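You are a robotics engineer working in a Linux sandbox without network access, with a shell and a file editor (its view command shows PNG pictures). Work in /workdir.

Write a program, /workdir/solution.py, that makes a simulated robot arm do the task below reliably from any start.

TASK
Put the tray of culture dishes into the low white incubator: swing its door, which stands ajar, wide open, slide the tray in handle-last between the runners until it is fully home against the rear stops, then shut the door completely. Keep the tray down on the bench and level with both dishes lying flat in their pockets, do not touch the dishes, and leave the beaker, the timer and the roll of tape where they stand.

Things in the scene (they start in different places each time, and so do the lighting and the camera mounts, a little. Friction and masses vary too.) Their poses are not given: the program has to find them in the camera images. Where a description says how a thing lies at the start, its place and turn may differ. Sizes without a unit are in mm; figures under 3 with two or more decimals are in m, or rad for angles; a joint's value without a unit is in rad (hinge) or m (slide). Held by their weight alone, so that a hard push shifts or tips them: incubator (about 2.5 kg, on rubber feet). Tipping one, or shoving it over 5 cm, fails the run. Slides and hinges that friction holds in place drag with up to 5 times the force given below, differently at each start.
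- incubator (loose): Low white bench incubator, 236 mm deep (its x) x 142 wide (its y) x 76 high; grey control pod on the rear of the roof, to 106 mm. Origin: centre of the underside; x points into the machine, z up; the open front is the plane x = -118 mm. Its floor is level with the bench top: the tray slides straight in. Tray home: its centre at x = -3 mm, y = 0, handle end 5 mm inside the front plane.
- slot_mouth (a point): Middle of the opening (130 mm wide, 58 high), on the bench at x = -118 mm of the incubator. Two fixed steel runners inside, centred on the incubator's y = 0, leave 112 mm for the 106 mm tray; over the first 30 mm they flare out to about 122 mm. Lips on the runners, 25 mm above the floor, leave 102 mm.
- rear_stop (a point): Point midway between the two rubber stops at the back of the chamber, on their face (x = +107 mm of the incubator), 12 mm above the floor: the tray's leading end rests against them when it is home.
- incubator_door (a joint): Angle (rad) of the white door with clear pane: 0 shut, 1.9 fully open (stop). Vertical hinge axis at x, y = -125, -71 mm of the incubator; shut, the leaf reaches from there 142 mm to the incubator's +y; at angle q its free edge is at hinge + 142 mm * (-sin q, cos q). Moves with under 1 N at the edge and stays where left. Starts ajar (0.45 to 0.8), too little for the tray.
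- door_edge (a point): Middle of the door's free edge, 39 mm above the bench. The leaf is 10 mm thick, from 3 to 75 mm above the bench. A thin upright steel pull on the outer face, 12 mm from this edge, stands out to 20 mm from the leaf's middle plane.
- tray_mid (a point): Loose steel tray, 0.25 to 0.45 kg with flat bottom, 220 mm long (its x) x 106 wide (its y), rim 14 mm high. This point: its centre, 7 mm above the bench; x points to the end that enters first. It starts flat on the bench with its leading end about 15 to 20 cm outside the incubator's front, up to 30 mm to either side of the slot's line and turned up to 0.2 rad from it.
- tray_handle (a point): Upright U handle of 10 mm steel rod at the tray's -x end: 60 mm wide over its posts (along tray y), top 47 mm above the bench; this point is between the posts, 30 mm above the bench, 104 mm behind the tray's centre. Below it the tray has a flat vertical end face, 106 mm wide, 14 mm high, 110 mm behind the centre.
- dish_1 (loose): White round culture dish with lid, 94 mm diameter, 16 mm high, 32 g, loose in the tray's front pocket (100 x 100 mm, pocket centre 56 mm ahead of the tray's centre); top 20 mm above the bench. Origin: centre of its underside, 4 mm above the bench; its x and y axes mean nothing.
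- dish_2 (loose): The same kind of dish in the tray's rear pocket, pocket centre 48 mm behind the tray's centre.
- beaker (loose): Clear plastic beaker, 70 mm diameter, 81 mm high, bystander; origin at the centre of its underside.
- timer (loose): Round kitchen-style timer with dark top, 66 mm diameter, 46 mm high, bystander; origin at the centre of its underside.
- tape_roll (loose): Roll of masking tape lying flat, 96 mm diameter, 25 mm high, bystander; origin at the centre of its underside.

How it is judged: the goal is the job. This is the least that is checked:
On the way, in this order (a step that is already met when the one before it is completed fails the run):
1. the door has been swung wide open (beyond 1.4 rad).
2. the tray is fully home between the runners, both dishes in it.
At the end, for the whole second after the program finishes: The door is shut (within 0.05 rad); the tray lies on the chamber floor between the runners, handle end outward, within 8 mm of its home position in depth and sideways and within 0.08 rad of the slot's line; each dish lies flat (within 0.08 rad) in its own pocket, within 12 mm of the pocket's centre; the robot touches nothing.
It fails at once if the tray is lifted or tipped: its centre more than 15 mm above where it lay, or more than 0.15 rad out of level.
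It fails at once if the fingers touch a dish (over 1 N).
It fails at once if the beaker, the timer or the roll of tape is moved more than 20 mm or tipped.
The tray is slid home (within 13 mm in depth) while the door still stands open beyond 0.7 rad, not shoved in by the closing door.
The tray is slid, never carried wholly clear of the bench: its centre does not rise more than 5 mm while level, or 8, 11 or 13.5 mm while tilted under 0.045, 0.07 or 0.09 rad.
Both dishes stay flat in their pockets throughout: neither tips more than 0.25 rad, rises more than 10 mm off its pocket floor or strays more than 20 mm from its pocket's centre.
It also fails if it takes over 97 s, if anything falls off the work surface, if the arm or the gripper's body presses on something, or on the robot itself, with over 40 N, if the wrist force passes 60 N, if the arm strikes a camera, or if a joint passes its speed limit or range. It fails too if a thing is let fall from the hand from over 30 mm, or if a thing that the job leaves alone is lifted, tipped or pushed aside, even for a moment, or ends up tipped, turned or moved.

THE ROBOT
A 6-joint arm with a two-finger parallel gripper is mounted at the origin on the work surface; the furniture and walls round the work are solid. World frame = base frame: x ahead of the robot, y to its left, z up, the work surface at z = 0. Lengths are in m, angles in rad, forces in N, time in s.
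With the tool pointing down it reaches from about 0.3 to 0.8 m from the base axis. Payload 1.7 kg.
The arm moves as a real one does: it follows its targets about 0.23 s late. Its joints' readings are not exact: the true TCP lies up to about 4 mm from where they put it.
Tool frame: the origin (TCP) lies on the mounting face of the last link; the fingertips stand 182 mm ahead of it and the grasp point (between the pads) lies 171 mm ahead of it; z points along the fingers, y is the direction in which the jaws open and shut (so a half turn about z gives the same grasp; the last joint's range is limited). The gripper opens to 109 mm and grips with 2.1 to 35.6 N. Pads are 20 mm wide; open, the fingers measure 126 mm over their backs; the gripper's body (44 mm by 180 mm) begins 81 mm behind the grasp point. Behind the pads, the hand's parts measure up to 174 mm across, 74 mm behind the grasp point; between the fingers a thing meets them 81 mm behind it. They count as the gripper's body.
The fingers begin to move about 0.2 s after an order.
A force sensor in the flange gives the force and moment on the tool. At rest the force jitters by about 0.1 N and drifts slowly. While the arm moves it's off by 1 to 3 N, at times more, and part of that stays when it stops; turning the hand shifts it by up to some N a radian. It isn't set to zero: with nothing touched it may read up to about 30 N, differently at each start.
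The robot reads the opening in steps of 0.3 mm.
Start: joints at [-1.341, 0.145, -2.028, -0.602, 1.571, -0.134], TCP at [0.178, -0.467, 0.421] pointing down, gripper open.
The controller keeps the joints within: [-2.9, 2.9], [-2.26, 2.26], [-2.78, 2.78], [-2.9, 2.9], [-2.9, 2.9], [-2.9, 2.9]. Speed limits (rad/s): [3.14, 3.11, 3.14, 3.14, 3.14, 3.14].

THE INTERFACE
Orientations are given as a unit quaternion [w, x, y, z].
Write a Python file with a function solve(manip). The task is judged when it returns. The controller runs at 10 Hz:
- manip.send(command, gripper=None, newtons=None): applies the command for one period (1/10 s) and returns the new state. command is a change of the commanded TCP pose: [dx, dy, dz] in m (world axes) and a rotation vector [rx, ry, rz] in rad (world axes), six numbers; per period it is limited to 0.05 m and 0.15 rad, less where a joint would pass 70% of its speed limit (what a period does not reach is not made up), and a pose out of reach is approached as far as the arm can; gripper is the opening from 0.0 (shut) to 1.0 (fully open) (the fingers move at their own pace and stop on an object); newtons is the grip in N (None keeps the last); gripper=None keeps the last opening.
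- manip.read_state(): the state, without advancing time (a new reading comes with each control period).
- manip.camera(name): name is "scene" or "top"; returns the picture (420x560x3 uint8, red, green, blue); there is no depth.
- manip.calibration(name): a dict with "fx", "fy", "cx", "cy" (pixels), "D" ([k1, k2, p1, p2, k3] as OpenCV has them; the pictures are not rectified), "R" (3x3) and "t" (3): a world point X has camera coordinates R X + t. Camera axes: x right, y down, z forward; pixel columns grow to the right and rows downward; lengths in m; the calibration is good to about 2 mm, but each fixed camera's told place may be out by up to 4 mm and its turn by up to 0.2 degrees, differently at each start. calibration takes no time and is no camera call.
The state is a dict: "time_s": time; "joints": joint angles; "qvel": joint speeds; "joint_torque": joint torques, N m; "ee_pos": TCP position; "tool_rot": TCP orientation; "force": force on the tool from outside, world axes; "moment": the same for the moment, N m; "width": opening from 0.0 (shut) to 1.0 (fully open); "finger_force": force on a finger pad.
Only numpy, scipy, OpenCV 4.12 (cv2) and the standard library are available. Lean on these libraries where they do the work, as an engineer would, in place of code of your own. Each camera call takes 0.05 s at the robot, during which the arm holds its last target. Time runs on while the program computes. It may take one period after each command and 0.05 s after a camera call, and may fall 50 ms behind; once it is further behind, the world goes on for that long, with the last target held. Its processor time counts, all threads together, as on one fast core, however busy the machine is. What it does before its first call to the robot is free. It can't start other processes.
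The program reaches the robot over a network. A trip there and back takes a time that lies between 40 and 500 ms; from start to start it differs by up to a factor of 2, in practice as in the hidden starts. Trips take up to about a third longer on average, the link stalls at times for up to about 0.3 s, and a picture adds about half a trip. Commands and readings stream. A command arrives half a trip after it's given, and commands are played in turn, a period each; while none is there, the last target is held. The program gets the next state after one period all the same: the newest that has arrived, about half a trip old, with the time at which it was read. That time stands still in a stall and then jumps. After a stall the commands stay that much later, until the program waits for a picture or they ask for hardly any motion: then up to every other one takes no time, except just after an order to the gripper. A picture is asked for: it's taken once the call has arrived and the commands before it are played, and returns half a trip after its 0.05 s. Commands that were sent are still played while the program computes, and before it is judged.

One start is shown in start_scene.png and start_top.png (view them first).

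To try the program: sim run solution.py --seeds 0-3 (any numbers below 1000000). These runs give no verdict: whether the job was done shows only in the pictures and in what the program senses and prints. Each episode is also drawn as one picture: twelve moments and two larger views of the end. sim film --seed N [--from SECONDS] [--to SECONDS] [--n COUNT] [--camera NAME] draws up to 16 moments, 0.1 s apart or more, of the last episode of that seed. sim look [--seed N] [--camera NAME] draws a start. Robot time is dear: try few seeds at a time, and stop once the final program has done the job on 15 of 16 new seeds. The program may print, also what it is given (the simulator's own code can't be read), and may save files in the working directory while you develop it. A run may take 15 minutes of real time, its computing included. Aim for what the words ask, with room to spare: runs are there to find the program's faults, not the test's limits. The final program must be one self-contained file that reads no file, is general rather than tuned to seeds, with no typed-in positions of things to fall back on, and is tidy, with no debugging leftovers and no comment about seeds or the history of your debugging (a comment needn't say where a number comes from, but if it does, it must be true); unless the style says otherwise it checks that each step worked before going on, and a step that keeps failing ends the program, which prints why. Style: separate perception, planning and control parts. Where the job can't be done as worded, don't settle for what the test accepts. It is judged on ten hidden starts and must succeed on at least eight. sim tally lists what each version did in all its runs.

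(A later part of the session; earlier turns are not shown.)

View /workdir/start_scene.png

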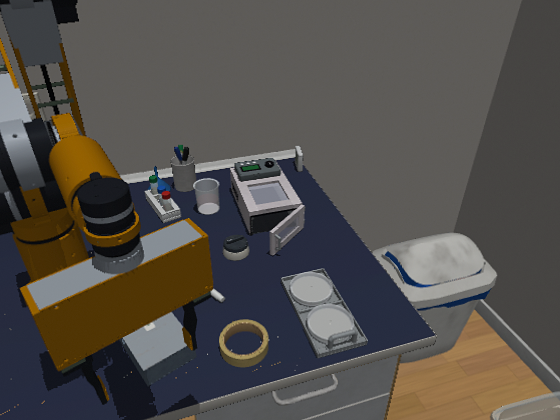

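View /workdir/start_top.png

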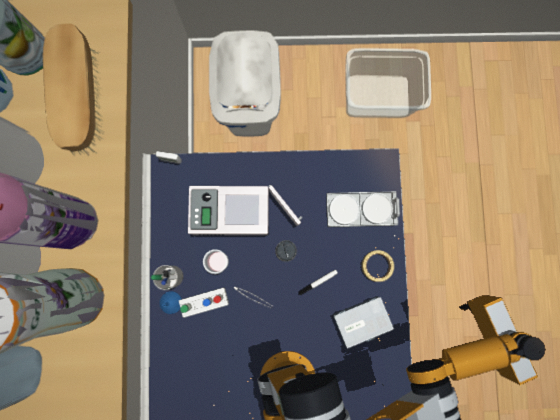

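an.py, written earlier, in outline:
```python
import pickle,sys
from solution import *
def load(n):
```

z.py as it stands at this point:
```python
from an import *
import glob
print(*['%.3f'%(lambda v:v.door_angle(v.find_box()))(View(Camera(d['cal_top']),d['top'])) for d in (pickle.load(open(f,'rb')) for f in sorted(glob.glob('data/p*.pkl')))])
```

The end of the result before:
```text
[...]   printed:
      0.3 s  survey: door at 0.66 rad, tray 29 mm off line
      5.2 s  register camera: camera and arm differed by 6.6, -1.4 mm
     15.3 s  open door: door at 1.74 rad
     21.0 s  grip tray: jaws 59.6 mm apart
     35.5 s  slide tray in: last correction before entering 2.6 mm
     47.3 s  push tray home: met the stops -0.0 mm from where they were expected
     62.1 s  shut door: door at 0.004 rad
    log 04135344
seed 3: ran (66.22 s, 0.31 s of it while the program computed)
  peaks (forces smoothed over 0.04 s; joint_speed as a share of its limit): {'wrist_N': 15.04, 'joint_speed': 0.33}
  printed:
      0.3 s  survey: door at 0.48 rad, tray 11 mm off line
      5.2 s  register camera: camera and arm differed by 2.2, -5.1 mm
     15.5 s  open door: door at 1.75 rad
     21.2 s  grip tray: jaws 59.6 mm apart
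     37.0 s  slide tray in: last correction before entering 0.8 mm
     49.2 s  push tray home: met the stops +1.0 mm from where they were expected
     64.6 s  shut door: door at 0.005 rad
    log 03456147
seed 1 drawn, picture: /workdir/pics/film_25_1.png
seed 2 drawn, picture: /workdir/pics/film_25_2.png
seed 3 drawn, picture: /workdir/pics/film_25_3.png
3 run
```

```bash
cd /workdir; for n in 02885199 04135344 03456147; do python3 an.py $n; cp pics/a.png pics/an_$n.png; done; python3 - <<'E'
import cv2,numpy as np
cv2.imwrite('pics/b.png',np.vstack([cv2.imread('pics/an_%s.png'%n)[30:500,:1500] for n in ('02885199','04135344','03456147')]))
E
```

View /workdir/pics/b.png

View /workdir/pics/an_04135344.png

```text
0.3 box 0.3 -0.0 -0.0005 door 0.560
5.2 box 0.2 0.0 -0.0002 door 0.559
15.4 box 0.3 0.0 -0.0006 door 1.755
17.4 box 0.3 -0.0 -0.0006 door 1.754
26.2 box 0.2 -0.0 -0.0004 door 1.746
30.2 box 0.2 -0.0 -0.0006 door 1.754
35.2 box 0.2 -0.0 -0.0005 door 0.044
49.5 box 0.2 -0.0 -0.0004 door 1.754
62.6 box 0.2 0.0 -0.0002 door 0.006
0.3 box 0.8 -0.0 -0.0003 door 0.673
5.2 box 0.8 0.0 -0.0004 door 0.662
15.3 box 0.8 -0.0 -0.0003 door 1.726
17.2 box 0.8 -0.0 -0.0001 door 1.738
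25.4 box 0.8 -0.0 -0.0003 door 1.738
29.3 box 0.8 -0.0 -0.0001 door 1.737
35.5 box 0.8 -0.0 -0.0001 door 0.015
49.5 box 0.8 -0.0 -0.0001 door 1.738
62.1 box 0.8 0.0 -0.0005 door 0.003
0.3 box 0.3 0.0 -0.0001 door 0.483
5.2 box 0.3 0.0 -0.0003 door 0.479
15.5 box 0.5 0.0 -0.0001 door 1.750
17.5 box 0.5 0.0 -0.0000 door 1.750
26.0 box 0.3 0.0 -0.0005 door 1.751
27.0 box 0.3 0.0 -0.0001 door 1.750
28.0 box 0.3 -0.0 -0.0001 door 1.751
32.0 box 0.3 0.0 -0.0001 door 1.752
37.0 box 0.3 -0.0 -0.0002 door -0.010
51.3 box 0.3 -0.0 -0.0001 door 1.751
64.6 box 0.3 -0.0 -0.0003 door 0.006
```

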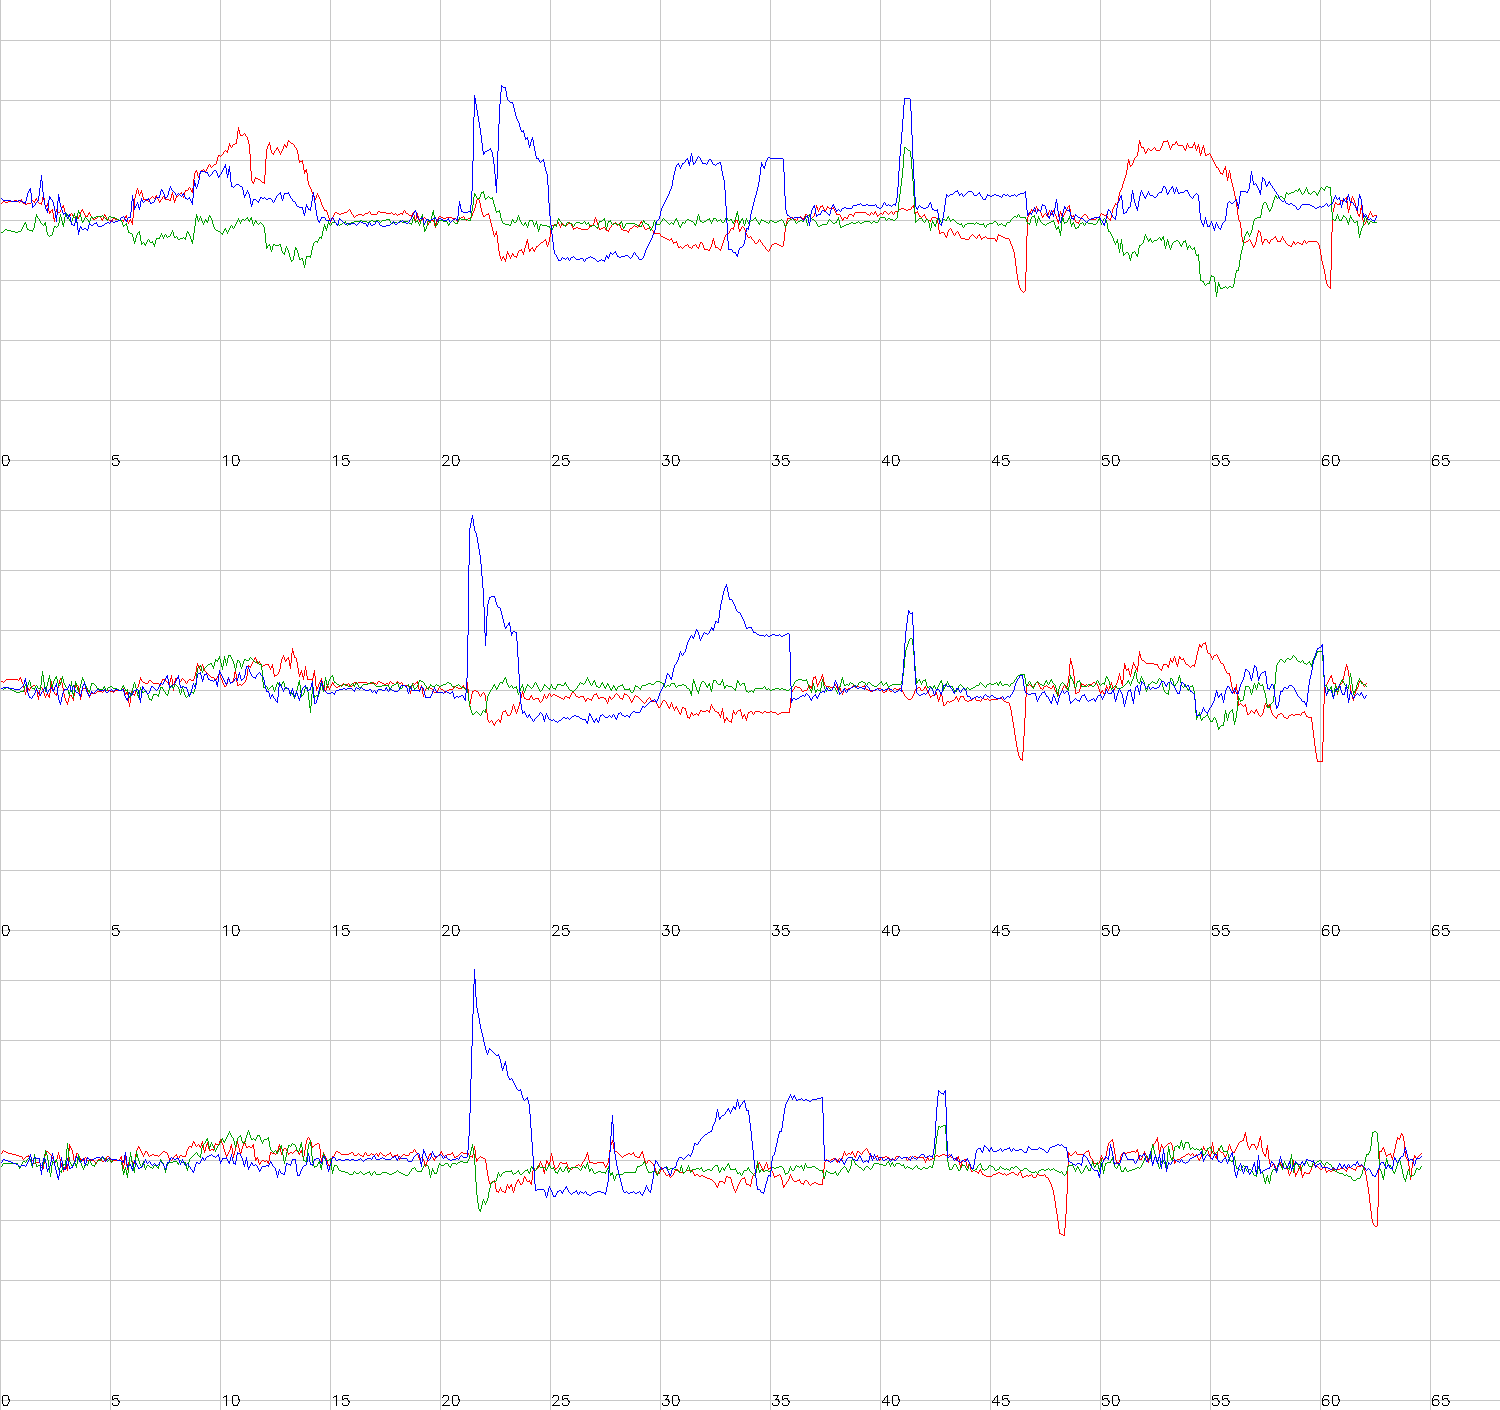

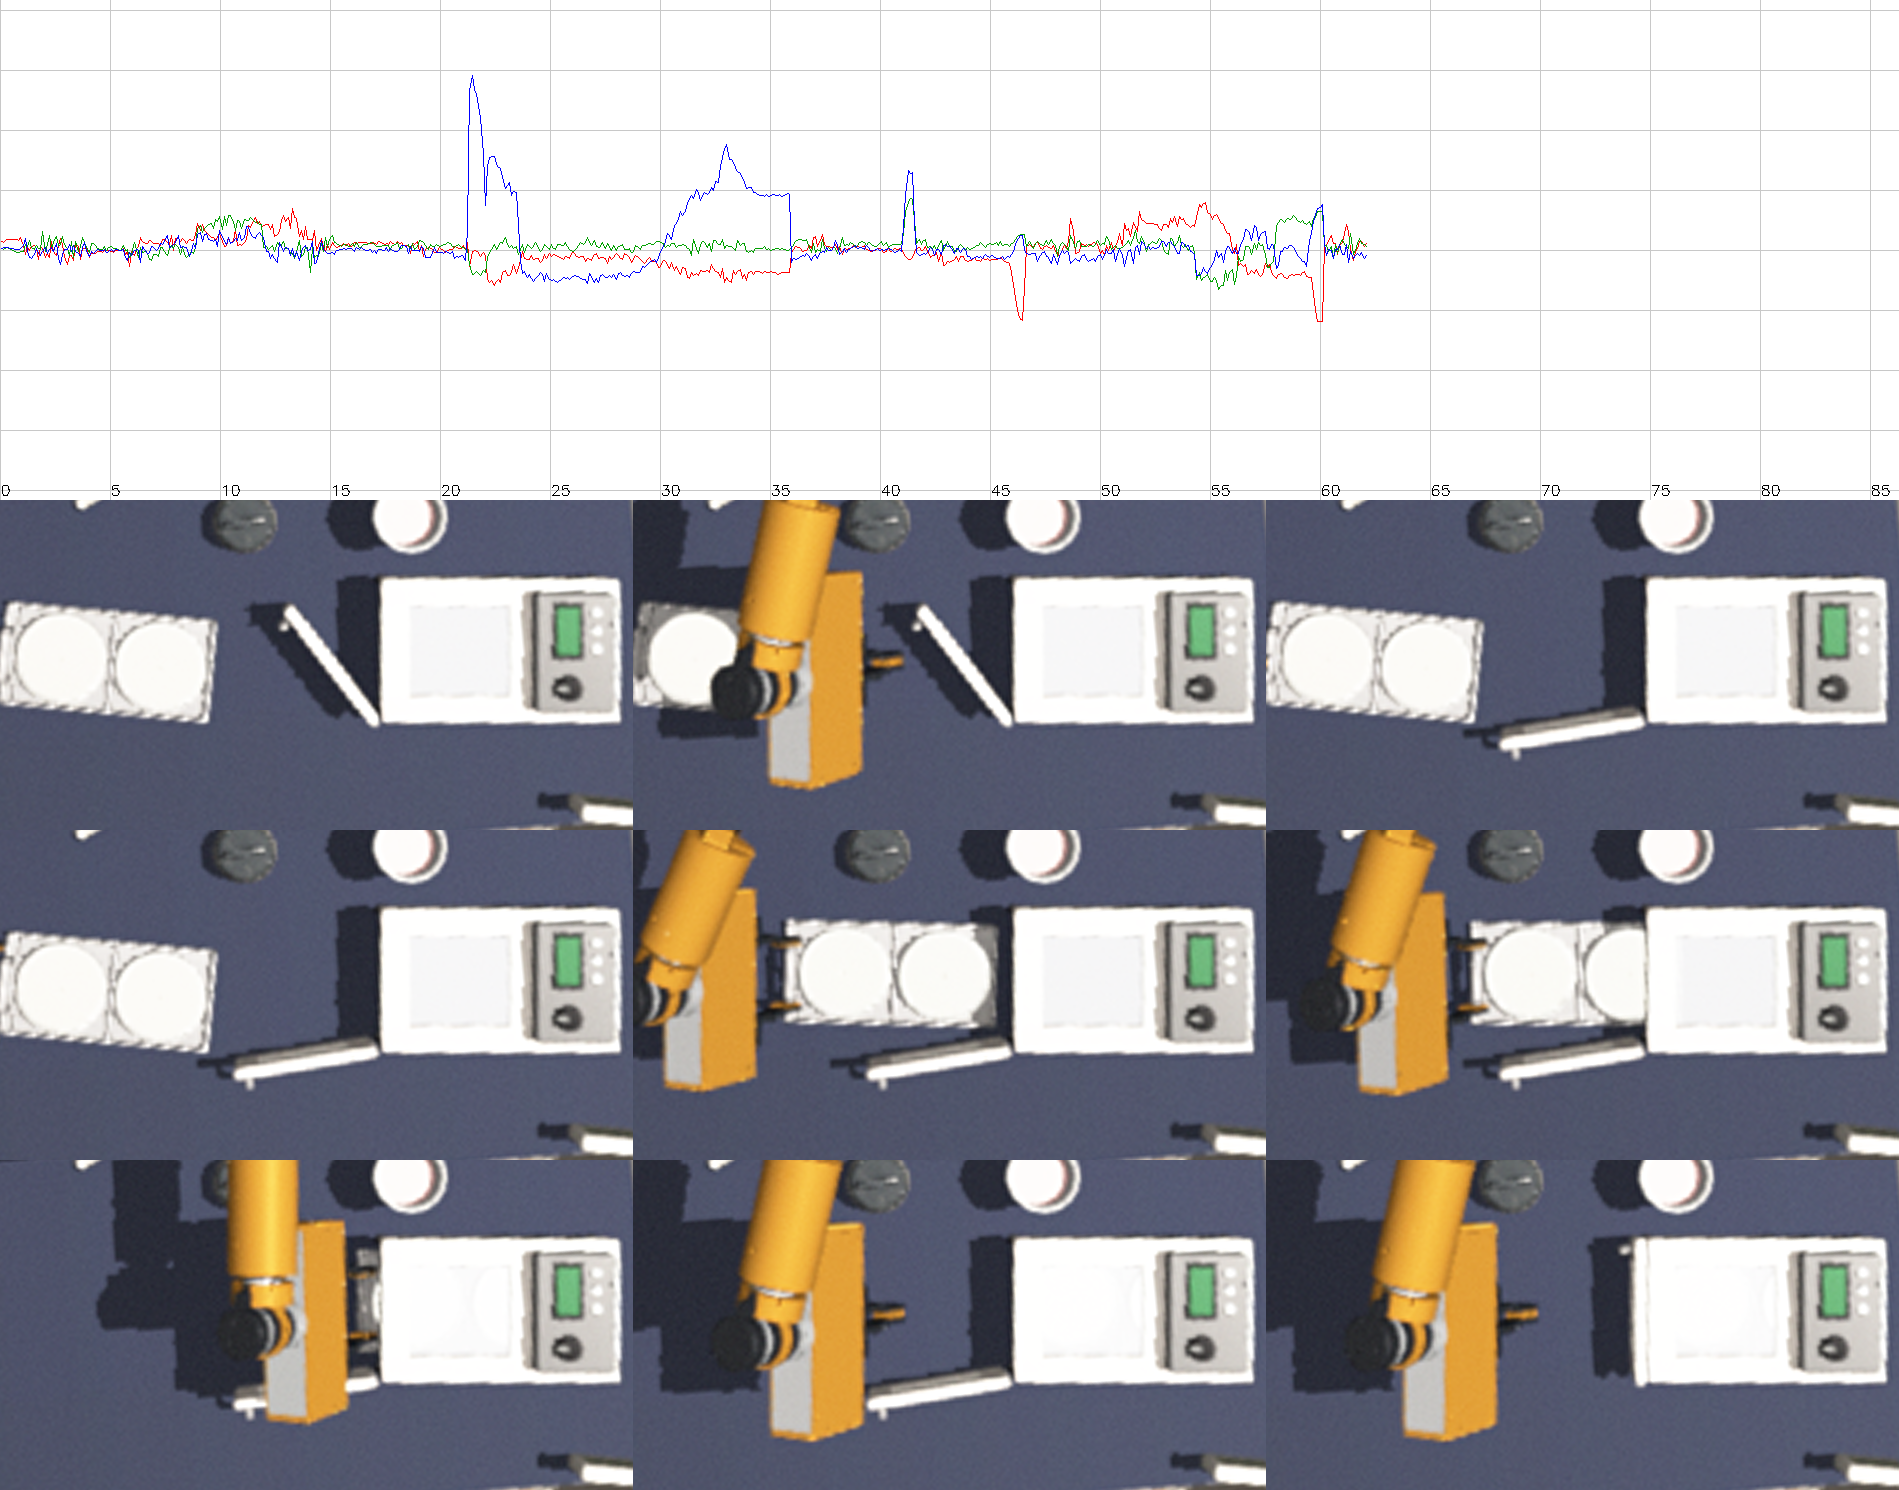

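```bash
cd /workdir; cat > z.py <<'E'
from an import *
np.set_printoptions(precision=3)
for n in sys.argv[1:]:
  log,pics,cam,b,sc=load(n); z=0;F0=None
  for i,(s,c,k) in enumerate(log):
    if 20.5<s['time_s']<36.5:
        if F0 is None: F0=s['force']
        z+=c[2]
        if i%3==0: print('%.1f cmd %.2f read %.2f Fz %.1f'%(s['time_s'],z*1e3,hand(s).tip[2]*1e3-28,s['force'][2]-F0[2]),s['qvel'])
E
python3 z.py 02885199
```

```text
20.8 cmd 0.00 read -0.14 Fz 0.0 [ 0.001  0.001 -0.001  0.     0.001  0.001]
21.1 cmd 0.00 read -0.13 Fz 0.7 [ 0.     0.    -0.    -0.001 -0.001  0.001]
21.4 cmd -0.00 read -0.13 Fz 0.7 [ 0.001  0.    -0.001  0.     0.     0.001]
21.7 cmd 0.13 read -0.21 Fz 9.0 [-0.001  0.029  0.052 -0.     0.013  0.038]
22.0 cmd 0.36 read -0.20 Fz 5.5 [0.022 0.044 0.078 0.003 0.014 0.05 ]
22.3 cmd 0.42 read -0.19 Fz 6.0 [0.009 0.016 0.031 0.006 0.009 0.02 ]
22.6 cmd 0.50 read -0.14 Fz 2.3 [0.031 0.002 0.001 0.    0.013 0.017]
22.9 cmd 0.74 read -0.25 Fz 11.1 [ 0.03  -0.04  -0.1   -0.07   0.01   0.029]
23.2 cmd 1.14 read -0.24 Fz 9.8 [ 0.044 -0.056 -0.142 -0.098  0.016  0.043]
23.5 cmd 1.47 read -0.25 Fz 8.5 [ 0.057 -0.066 -0.168 -0.119  0.021  0.055]
23.8 cmd 1.71 read -0.27 Fz 7.5 [ 0.068 -0.068 -0.179 -0.135  0.023  0.066]
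24.1 cmd 1.89 read -0.30 Fz 6.0 [ 0.074 -0.065 -0.183 -0.14   0.025  0.073]
24.4 cmd 2.02 read -0.31 Fz 5.2 [ 0.077 -0.059 -0.171 -0.139  0.026  0.078]
24.7 cmd 2.08 read -0.34 Fz 5.1 [ 0.077 -0.05  -0.155 -0.133  0.026  0.077]
25.0 cmd 2.10 read -0.32 Fz 0.8 [ 0.077 -0.056 -0.153 -0.121  0.016  0.074]
25.3 cmd 2.01 read 0.42 Fz -2.9 [ 0.062 -0.037 -0.104 -0.108  0.022  0.063]
25.6 cmd 1.78 read 1.53 Fz -3.1 [ 0.046 -0.022 -0.075 -0.078  0.015  0.048]
25.9 cmd 1.56 read 1.52 Fz -3.3 [ 0.025 -0.011 -0.04  -0.041  0.007  0.027]
26.2 cmd 1.56 read 1.38 Fz -3.3 [ 0.005 -0.003 -0.009 -0.008  0.001  0.004]
26.7 cmd 1.41 read 1.38 Fz -3.2 [ 0.005 -0.001 -0.    -0.001 -0.    -0.   ]
27.0 cmd 1.26 read 1.37 Fz -3.2 [ 0.006  0.    -0.001 -0.001  0.001 -0.018]
27.3 cmd 1.03 read 1.55 Fz -3.4 [ 0.008 -0.001 -0.    -0.001 -0.001  0.001]
27.6 cmd 0.79 read 1.38 Fz -3.0 [ 0.018 -0.001 -0.028  0.001  0.002  0.027]
27.9 cmd 0.58 read -0.29 Fz -2.8 [ 0.027 -0.015 -0.047 -0.051  0.008  0.032]
28.2 cmd 0.38 read 0.28 Fz -3.1 [ 0.033 -0.011 -0.047 -0.053  0.009  0.035]
28.5 cmd 0.16 read 0.16 Fz -2.9 [ 0.037 -0.011 -0.051 -0.058  0.011  0.039]
28.8 cmd -0.05 read -0.03 Fz -3.0 [ 0.037 -0.009 -0.05  -0.058  0.009  0.04 ]
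29.1 cmd -0.26 read -0.23 Fz -3.3 [ 0.035 -0.008 -0.042 -0.053  0.01   0.037]
29.4 cmd -0.49 read -0.42 Fz -2.6 [ 0.028 -0.006 -0.036 -0.045  0.01   0.03 ]
29.7 cmd -0.65 read -0.43 Fz -1.4 [ 0.02  -0.003 -0.026 -0.034  0.007  0.022]
30.0 cmd -0.67 read -0.45 Fz 0.1 [ 0.009 -0.001 -0.009 -0.012  0.004  0.009]
30.4 cmd -0.67 read -0.49 Fz 2.3 [ 0.001 -0.001  0.001  0.002  0.    -0.   ]
30.7 cmd -0.67 read -0.51 Fz 4.6 [ 0.008  0.001 -0.007 -0.012  0.001  0.009]
31.0 cmd -0.64 read -0.52 Fz 4.7 [ 0.023 -0.006 -0.028 -0.033  0.007  0.025]
31.3 cmd -0.59 read -0.53 Fz 4.6 [ 0.038 -0.006 -0.042 -0.054  0.012  0.04 ]
31.6 cmd -0.54 read -0.54 Fz 4.8 [ 0.053 -0.007 -0.055 -0.071  0.014  0.054]
31.9 cmd -0.48 read -0.55 Fz 4.8 [ 0.064 -0.006 -0.06  -0.086  0.016  0.069]
32.2 cmd -0.44 read -0.55 Fz 5.1 [ 0.074 -0.004 -0.065 -0.095  0.017  0.078]
32.5 cmd -0.39 read -0.58 Fz 4.6 [ 0.081 -0.001 -0.064 -0.103  0.018  0.086]
32.8 cmd -0.35 read -0.56 Fz 3.9 [ 0.083  0.    -0.064 -0.103  0.018  0.089]
33.1 cmd -0.35 read -0.53 Fz -2.4 [ 0.085  0.001 -0.059 -0.098  0.013  0.09 ]
33.4 cmd -0.53 read 0.65 Fz -2.7 [ 0.081  0.014 -0.043 -0.105  0.019  0.089]
33.7 cmd -0.73 read -0.53 Fz -2.1 [ 0.077  0.017 -0.037 -0.098  0.016  0.087]
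34.0 cmd -0.86 read -0.53 Fz -0.7 [ 0.068  0.012 -0.03  -0.079  0.014  0.075]
34.3 cmd -0.89 read -0.58 Fz 2.0 [ 0.056  0.011 -0.022 -0.063  0.008  0.062]
34.6 cmd -0.89 read -0.60 Fz 4.8 [ 0.04   0.01  -0.015 -0.045  0.007  0.045]
34.9 cmd -0.85 read -0.61 Fz 5.3 [ 0.023  0.005 -0.008 -0.025  0.002  0.026]
35.2 cmd -0.85 read -0.62 Fz 5.1 [ 0.004  0.001 -0.001 -0.002 -0.001  0.005]
35.7 cmd -0.85 read -0.67 Fz 1.1 [ 0.004  0.008 -0.008  0.01  -0.01  -0.001]
36.0 cmd -0.85 read -1.64 Fz 0.1 [-0.001 -0.001  0.     0.001  0.002 -0.   ]
36.3 cmd -0.00 read -1.64 Fz 0.3 [ 0.    -0.     0.    -0.001  0.001  0.   ]
```

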